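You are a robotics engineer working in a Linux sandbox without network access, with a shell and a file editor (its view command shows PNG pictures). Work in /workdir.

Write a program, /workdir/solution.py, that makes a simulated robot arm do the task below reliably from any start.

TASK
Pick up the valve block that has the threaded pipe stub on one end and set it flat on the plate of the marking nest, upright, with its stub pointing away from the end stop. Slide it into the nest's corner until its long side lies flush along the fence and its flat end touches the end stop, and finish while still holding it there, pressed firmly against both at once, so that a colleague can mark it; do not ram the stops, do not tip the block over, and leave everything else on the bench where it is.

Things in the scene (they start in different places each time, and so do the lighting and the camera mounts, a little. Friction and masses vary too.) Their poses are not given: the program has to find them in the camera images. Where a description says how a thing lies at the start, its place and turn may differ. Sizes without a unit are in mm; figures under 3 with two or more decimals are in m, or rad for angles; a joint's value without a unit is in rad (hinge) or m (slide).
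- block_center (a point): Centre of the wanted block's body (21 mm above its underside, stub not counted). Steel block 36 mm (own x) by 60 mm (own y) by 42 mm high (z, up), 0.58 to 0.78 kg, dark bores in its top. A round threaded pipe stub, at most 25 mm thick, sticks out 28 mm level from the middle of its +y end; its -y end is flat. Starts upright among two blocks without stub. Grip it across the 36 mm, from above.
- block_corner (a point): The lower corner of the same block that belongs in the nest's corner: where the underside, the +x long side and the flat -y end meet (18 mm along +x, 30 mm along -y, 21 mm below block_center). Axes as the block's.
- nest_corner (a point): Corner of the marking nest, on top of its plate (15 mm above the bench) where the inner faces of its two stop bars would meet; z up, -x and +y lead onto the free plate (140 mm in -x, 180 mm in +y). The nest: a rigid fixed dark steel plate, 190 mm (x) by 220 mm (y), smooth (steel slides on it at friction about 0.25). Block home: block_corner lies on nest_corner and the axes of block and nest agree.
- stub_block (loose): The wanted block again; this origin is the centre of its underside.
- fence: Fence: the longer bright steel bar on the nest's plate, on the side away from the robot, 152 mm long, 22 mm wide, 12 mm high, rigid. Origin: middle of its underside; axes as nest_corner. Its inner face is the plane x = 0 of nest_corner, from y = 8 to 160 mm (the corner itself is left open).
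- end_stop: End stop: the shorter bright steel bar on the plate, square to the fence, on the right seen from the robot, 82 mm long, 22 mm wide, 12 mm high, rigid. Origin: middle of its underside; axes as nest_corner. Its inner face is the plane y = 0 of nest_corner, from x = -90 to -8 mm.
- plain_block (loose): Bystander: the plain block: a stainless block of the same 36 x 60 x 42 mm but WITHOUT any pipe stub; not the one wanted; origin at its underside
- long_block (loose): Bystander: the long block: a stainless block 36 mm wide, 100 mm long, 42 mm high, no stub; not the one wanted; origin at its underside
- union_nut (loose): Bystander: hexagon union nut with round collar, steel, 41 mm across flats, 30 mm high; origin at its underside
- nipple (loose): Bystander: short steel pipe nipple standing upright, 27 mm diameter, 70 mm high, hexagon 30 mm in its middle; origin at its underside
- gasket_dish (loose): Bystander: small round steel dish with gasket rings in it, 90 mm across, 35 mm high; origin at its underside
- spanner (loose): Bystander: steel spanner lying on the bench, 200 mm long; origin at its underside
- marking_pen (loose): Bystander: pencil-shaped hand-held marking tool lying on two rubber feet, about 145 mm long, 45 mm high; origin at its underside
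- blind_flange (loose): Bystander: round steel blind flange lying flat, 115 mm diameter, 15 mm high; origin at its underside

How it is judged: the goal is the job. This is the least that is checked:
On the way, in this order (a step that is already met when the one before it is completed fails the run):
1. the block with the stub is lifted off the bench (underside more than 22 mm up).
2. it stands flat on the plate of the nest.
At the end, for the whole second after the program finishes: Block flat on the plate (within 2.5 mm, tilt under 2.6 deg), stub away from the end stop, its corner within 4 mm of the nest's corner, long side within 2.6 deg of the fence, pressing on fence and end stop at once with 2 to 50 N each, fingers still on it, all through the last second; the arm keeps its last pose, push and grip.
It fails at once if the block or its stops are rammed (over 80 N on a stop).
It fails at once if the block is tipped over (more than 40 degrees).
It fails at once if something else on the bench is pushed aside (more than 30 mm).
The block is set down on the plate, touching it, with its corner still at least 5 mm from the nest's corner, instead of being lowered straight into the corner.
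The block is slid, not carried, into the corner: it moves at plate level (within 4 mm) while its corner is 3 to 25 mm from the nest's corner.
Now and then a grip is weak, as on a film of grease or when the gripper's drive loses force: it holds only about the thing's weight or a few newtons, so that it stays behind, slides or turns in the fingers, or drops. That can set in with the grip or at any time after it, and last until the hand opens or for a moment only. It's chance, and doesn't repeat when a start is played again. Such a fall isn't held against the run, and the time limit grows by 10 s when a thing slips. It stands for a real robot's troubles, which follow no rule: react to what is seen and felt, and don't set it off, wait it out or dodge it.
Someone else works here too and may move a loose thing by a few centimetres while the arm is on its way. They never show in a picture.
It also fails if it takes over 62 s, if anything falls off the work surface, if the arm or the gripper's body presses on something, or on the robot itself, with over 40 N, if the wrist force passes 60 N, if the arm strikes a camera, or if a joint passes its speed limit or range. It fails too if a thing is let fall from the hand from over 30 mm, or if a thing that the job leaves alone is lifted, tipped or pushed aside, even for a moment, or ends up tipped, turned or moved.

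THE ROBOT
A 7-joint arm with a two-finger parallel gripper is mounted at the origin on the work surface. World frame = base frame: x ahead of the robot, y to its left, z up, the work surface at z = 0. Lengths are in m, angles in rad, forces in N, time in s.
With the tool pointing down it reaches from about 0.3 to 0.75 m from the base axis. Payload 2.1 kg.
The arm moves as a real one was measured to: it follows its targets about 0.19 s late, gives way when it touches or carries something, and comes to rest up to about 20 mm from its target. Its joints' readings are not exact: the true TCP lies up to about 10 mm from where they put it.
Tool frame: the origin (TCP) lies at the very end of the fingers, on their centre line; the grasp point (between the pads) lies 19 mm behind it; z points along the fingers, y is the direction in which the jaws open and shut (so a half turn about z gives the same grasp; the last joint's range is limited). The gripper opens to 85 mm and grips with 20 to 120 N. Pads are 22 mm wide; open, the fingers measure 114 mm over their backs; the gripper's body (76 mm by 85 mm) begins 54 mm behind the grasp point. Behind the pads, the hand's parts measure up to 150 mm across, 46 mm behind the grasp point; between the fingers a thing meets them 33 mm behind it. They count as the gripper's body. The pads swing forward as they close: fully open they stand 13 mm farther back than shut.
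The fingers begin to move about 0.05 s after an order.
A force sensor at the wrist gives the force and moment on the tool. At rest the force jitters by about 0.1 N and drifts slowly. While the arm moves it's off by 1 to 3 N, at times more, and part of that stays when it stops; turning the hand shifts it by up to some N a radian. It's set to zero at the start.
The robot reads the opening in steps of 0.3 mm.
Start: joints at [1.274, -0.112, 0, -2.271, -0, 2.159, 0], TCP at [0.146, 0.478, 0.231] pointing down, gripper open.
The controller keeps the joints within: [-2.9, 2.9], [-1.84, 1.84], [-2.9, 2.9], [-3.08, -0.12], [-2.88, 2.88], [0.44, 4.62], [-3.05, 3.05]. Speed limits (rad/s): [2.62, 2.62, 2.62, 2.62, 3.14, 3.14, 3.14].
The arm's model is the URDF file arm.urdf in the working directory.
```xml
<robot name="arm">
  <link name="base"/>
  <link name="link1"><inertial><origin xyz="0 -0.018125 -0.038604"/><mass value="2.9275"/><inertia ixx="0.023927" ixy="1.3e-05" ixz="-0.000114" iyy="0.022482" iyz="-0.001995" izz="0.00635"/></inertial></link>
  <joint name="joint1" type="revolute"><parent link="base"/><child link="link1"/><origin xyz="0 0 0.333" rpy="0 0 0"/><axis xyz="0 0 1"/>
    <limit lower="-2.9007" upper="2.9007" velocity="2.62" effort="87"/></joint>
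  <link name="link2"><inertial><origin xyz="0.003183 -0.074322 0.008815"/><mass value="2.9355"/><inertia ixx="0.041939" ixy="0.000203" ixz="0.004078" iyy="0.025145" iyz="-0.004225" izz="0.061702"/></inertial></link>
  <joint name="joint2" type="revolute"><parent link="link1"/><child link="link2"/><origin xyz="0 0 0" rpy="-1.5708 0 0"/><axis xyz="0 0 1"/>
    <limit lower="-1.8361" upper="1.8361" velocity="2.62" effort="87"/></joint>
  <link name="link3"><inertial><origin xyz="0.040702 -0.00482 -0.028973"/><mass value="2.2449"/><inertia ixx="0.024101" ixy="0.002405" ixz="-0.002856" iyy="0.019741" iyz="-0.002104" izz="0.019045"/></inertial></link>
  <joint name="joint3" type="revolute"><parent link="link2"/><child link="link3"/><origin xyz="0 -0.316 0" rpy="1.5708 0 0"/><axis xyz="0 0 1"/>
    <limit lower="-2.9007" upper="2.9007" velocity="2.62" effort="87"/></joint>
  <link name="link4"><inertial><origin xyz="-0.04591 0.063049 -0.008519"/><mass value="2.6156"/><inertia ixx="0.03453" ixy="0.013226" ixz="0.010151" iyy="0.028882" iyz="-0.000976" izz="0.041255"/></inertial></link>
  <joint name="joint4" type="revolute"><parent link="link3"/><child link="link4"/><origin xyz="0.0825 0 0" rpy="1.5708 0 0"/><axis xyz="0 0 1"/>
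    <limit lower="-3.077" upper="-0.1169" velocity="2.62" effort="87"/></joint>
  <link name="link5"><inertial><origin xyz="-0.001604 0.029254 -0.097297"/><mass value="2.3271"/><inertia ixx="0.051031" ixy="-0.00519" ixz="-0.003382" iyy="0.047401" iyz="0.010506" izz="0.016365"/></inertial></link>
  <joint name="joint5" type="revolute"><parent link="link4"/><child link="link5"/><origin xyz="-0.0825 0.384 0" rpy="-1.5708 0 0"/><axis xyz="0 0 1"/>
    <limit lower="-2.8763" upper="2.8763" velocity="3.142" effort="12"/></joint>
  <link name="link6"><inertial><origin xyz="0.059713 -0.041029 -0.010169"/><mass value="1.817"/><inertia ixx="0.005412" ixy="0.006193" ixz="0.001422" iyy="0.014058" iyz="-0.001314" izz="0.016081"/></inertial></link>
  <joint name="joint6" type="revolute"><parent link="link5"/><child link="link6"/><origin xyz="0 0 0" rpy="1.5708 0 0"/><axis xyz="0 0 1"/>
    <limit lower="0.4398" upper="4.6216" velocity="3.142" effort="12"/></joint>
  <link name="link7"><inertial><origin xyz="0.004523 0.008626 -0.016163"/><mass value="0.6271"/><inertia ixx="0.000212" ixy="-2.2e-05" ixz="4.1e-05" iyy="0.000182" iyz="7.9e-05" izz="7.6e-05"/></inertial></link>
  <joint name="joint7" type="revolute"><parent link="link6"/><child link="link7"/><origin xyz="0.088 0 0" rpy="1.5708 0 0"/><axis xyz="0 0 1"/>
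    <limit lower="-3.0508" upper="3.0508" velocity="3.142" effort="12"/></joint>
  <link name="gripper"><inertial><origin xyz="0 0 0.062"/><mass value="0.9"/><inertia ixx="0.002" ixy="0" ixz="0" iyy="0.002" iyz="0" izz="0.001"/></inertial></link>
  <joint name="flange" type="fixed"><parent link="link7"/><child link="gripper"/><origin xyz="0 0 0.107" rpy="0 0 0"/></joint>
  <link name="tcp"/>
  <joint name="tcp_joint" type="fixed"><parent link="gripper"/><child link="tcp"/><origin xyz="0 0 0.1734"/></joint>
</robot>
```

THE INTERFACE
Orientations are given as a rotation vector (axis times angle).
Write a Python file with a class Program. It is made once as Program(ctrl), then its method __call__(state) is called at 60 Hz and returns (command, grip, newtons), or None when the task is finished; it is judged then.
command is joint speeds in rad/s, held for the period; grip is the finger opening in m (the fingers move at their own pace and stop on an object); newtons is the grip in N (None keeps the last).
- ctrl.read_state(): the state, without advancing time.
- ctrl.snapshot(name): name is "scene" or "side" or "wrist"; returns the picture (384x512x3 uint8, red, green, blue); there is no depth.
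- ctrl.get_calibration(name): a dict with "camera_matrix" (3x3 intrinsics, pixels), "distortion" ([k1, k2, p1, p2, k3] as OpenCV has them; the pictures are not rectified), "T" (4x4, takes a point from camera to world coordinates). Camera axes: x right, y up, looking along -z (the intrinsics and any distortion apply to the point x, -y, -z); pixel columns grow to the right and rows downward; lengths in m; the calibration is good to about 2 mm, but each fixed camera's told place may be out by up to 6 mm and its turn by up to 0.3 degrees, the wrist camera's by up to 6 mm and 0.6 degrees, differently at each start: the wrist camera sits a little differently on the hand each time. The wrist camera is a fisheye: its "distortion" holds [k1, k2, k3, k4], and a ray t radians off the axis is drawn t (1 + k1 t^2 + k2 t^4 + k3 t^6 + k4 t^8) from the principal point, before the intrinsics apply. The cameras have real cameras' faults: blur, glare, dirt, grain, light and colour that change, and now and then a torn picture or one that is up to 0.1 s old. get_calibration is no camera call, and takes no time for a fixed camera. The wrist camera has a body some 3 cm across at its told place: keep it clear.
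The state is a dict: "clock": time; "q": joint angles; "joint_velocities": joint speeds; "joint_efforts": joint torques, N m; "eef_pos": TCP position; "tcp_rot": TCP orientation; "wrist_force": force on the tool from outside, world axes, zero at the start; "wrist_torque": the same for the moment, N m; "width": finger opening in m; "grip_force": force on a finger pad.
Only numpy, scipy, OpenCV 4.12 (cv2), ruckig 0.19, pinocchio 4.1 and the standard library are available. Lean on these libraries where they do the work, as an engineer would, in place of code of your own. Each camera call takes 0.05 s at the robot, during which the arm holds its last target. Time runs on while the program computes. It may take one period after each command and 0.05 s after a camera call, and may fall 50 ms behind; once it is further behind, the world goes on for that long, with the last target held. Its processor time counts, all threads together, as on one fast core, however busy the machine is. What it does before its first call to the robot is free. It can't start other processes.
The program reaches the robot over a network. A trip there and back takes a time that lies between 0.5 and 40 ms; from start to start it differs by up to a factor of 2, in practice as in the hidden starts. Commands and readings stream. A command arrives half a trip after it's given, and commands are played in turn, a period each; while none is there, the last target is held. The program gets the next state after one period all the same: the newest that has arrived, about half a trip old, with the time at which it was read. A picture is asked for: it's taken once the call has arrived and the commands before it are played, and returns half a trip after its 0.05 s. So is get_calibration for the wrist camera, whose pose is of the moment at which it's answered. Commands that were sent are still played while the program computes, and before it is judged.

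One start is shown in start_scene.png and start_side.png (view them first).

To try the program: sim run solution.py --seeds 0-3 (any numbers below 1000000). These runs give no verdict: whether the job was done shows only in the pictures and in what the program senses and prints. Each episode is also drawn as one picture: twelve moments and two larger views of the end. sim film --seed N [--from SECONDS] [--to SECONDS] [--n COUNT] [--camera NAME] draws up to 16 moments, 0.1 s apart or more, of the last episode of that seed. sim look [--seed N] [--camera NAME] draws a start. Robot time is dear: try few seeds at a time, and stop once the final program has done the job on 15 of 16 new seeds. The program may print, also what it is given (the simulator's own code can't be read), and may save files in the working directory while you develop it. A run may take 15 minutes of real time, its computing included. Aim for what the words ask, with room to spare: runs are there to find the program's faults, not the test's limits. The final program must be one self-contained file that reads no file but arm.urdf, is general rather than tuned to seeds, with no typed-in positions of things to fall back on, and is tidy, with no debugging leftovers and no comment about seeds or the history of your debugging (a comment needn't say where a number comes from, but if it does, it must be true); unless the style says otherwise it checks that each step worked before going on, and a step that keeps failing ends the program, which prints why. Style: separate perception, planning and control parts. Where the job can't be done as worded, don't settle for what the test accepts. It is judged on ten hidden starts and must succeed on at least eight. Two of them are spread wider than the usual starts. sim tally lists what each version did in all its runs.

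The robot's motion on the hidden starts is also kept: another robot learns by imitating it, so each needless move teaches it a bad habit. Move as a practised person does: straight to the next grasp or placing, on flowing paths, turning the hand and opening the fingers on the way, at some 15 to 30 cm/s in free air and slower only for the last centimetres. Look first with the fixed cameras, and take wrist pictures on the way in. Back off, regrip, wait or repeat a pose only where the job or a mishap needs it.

View /workdir/start_scene.png

View /workdir/start_side.png

```bash
cd /workdir; ls -la; sim --help; sim run --help; sim look --help; sim film --help; nproc; python -V; python -c "import matplotlib; print(matplotlib.__version__)"
```

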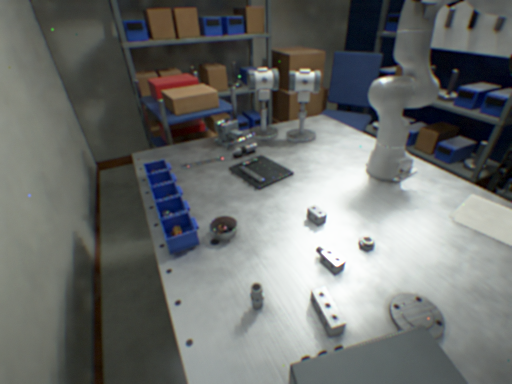

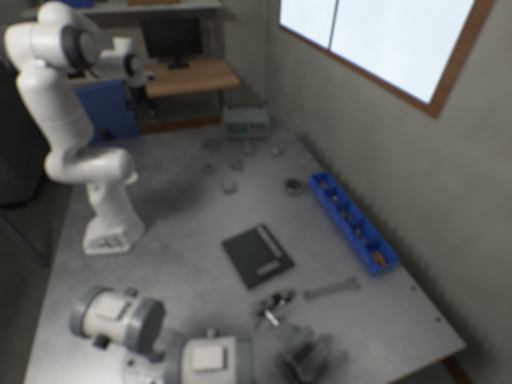

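```text
total 472
drwxr-xr-x  3 agent agent   4096 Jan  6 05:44 .
drwxr-xr-x 23 root  root    4096 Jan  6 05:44 ..
-rw-r--r--  1 agent agent   3548 Jan  1  1970 arm.urdf
drwxr-xr-x  2 agent agent   4096 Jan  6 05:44 pics
-rw-r--r--  1 agent agent 247822 Jan  1  1970 start_scene.png
-rw-r--r--  1 agent agent 214357 Jan  1  1970 start_side.png
usage: sim [-h] {run,look,film,tally} ...

positional arguments:
  {run,look,film,tally}

options:
  -h, --help            show this help message and exit
usage: sim run [-h] [--seeds SEEDS] [--film] program

positional arguments:
  program

options:
  -h, --help     show this help message and exit
  --seeds SEEDS
  --film
usage: sim look [-h] [--seed SEED] [--camera CAMERA]

options:
  -h, --help       show this help message and exit
  --seed SEED
  --camera CAMERA
usage: sim film [-h] [--seed SEED] [--from START] [--to STOP] [--n N]
                [--camera CAMERA]

options:
  -h, --help       show this help message and exit
  --seed SEED
  --from START
  --to STOP
  --n N
  --camera CAMERA
4
Python 3.13.15
Traceback (most recent call last):
  File "<string>", line 1, in <module>
    import matplotlib; print(matplotlib.__version__)
    ^^^^^^^^^^^^^^^^^
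ModuleNotFoundError: No module named 'matplotlib'
```

```bash
cd /workdir; ls pics; for s in 0 1 2; do sim look --seed $s; done; sim look --seed 0 --camera wrist; ls -la pics; sim tally
```

```text
picture: /workdir/pics/look_1.png
picture: /workdir/pics/look_2.png
picture: /workdir/pics/look_3.png
picture: /workdir/pics/look_4.png
total 1020
drwxr-xr-x 2 agent agent   4096 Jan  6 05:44 .
drwxr-xr-x 3 agent agent   4096 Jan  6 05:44 ..
-rw-r--r-- 1 agent agent 274342 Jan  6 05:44 look_1.png
-rw-r--r-- 1 agent agent 233827 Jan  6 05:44 look_2.png
-rw-r--r-- 1 agent agent 235071 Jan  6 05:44 look_3.png
-rw-r--r-- 1 agent agent 283014 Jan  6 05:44 look_4.png
no runs yet
```

View /workdir/pics/look_1.png

View /workdir/pics/look_2.png

View /workdir/pics/look_3.png

View /workdir/pics/look_4.png

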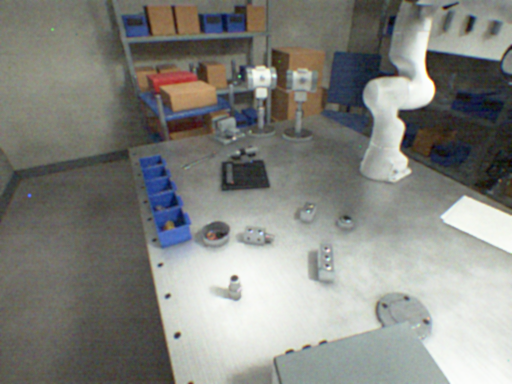

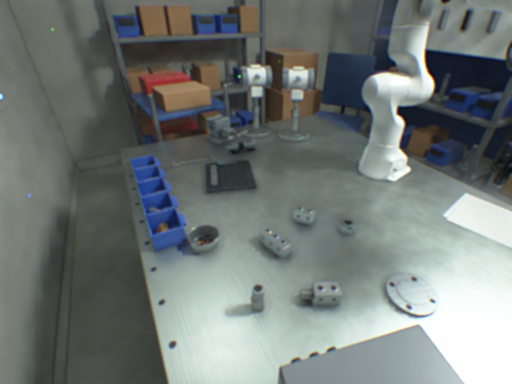

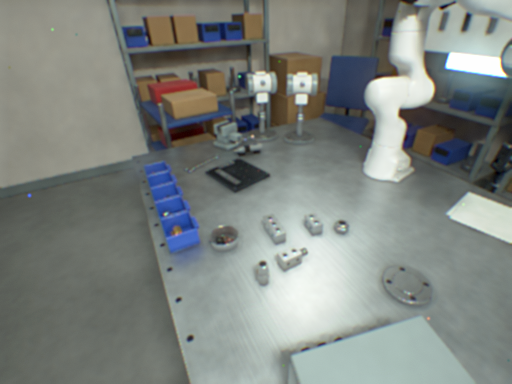

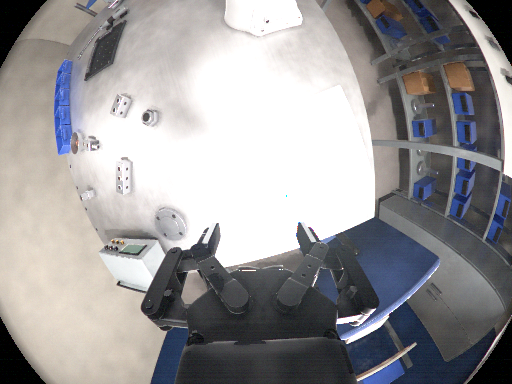

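```bash
mkdir -p /workdir/dev/data; cd /workdir; cat > dev/cap.py <<'E'
import numpy as np, pickle, os, time
class Program:
    def __init__(s, ctrl):
        s.c=ctrl
    def __call__(s, st):
        d={'st':st}
        for n in ['scene','side','wrist']:
            d[n]=[s.c.snapshot(n) for i in range(2)]
            d[n+'_cal']=s.c.get_calibration(n)
        print(st); print(s.c.read_state()['clock']); print(os.getcwd(), __file__)
        for n in ['scene','side','wrist']: print(n,d[n+'_cal'])
        pickle.dump(d,open('/workdir/dev/data/cap_%d.pkl'%time.time_ns(),'wb'))
        return None
E
time sim run dev/cap.py --seeds 0-1; ls dev/data pics
```

```text
seed 0: ran (1.72 s)
  peaks (forces smoothed over 0.04 s; joint_speed as a share of its limit): {'wrist_N': 0.05, 'joint_speed': 0.0}
  printed:
    {'clock': 0.0, 'q': array([ 1.27399471e+00, -1.05561814e-01,  1.02262575e-05, -2.27038686e+00,
           -1.76187408e-07,  2.15920804e+00,  1.02243907e-05]), 'joint_velocities': array([-0.00382136, -0.00156476, -0.00303742, -0.00030458,  0.00180059,
            0.00587236,  0.00054962]), 'joint_efforts': array([-8.85555207e-03, -2.78382271e+01, -8.67214667e-02,  2.32875817e+01,
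            6.62728591e-01,  2.52270622e+00,  1.46626662e-02]), 'eef_pos': array([0.14609885, 0.47772126, 0.22848455]), 'tcp_rot': array([ 2.52278717,  1.86657769, -0.00708408]), 'wrist_force': array([0., 0., 0.]), 'wrist_torque': array([-0.00207157, -0.00133997, -0.00311597]), 'grip_force': 0.0, 'width': 0.085424}
    0.4083
    /workdir /workdir/dev/cap.py
    scene {'camera_matrix': array([[268.11428571,   0.        , 264.64285714],
           [  0.        , 268.11428571, 197.67142857],
           [  0.        ,   0.        ,   1.        ]]), 'distortion': array([-0.0305,  0.    ,  0.    ,  0.    ,  0.    ]), 'T': array([[-0.89166431, -0.25744528,  0.37236633,  0.88832431],
           [ 0.45262162, -0.5220287 ,  0.72292442,  0.67707367],
           [ 0.00827243,  0.81314695,  0.58199966,  0.58570548],
           [ 0.        ,  0.        ,  0.        ,  1.        ]])}
    side {'camera_matrix': array([[265.82857143,   0.        , 259.61428571],
           [  0.        , 265.82857143, 192.64285714],
           [  0.        ,   0.        ,   1.        ]]), 'distortion': array([-0.0238,  0.    ,  0.    ,  0.    ,  0.    ]), 'T': array([[ 0.94996305,  0.20959085, -0.23160719,  0.28936499],
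           [-0.3123092 ,  0.65097566, -0.6918769 , -0.80673739],
           [ 0.00575957,  0.72959055,  0.68385997,  0.82360917],
           [ 0.        ,  0.        ,  0.        ,  1.        ]])}
    wrist {'camera_matrix': array([[138.37333333,   0.        , 255.5       ],
           [  0.        , 138.37333333, 191.5       ],
           [  0.        ,   0.        ,   1.        ]]), 'distortion': array([ 0.1158, -0.0274,  0.    ,  0.    ]), 'T': array([[-9.56205168e-01, -2.77123752e-01, -9.42024613e-02,
             1.21842477e-01],
           [ 2.92696768e-01, -9.04745673e-01, -3.09457378e-01,
             3.97248352e-01],
           [ 5.28720397e-04, -3.23477500e-01,  9.46235714e-01,
             3.70878786e-01],
           [ 0.00000000e+00,  0.00000000e+00,  0.00000000e+00,
             1.00000000e+00]])}
seed 1: ran (1.67 s)
  peaks (forces smoothed over 0.04 s; joint_speed as a share of its limit): {'wrist_N': 0.05, 'joint_speed': 0.0}
  printed:
    {'clock': 0.0, 'q': array([ 1.27400124e+00, -1.05555828e-01,  1.11701269e-06, -2.27039336e+00,
            1.66897986e-06,  2.15922532e+00, -2.68628725e-06]), 'joint_velocities': array([-0.00327685, -0.00018189,  0.0040668 ,  0.00291673,  0.00226801,
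            0.00304592,  0.00161642]), 'joint_efforts': array([-7.58362750e-03, -2.78287628e+01, -8.21716199e-02,  2.32988479e+01,
            6.71159293e-01,  2.52634118e+00,  1.45144803e-02]), 'eef_pos': array([0.14610006, 0.4777224 , 0.22848013]), 'tcp_rot': array([ 2.52278238,  1.8665924 , -0.00708041]), 'wrist_force': array([0., 0., 0.]), 'wrist_torque': array([ 0.00307487, -0.00703517,  0.00208143]), 'grip_force': 0.0, 'width': 0.085424}
    0.3667
    /workdir /workdir/dev/cap.py
    scene {'camera_matrix': array([[268.11428571,   0.        , 264.64285714],
           [  0.        , 268.11428571, 197.67142857],
           [  0.        ,   0.        ,   1.        ]]), 'distortion': array([-0.0305,  0.    ,  0.    ,  0.    ,  0.    ]), 'T': array([[-0.88174226, -0.26558663,  0.3898645 ,  0.89111773],
           [ 0.47169644, -0.50645954,  0.72180413,  0.6556599 ],
           [ 0.00574907,  0.8203429 ,  0.57184305,  0.54733091],
           [ 0.        ,  0.        ,  0.        ,  1.        ]])}
    side {'camera_matrix': array([[265.82857143,   0.        , 259.61428571],
           [  0.        , 265.82857143, 192.64285714],
           [  0.        ,   0.        ,   1.        ]]), 'distortion': array([-0.0238,  0.    ,  0.    ,  0.    ,  0.    ]), 'T': array([[ 0.94197722,  0.24592349, -0.22847441,  0.28893168],
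           [-0.33506353,  0.64772615, -0.68423919, -0.79240848],
           [-0.02028164,  0.72109117,  0.69254327,  0.83802751],
           [ 0.        ,  0.        ,  0.        ,  1.        ]])}
    wrist {'camera_matrix': array([[138.37333333,   0.        , 255.5       ],
           [  0.        , 138.37333333, 191.5       ],
           [  0.        ,   0.        ,   1.        ]]), 'distortion': array([ 0.1158, -0.0274,  0.    ,  0.    ]), 'T': array([[-9.56205204e-01, -2.77123659e-01, -9.42023665e-02,
             1.21846380e-01],
           [ 2.92696650e-01, -9.04745711e-01, -3.09457379e-01,
             3.97246900e-01],
           [ 5.28774054e-04, -3.23477473e-01,  9.46235724e-01,
             3.70876323e-01],
           [ 0.00000000e+00,  0.00000000e+00,  0.00000000e+00,
             1.00000000e+00]])}
2 run
dev/data:
cap_1799214313936884352.pkl
cap_1799214314091326200.pkl

pics:
look_1.png
look_2.png
look_3.png
look_4.png

real	0m5.466s
user	0m0.029s
sys	0m0.007s
```

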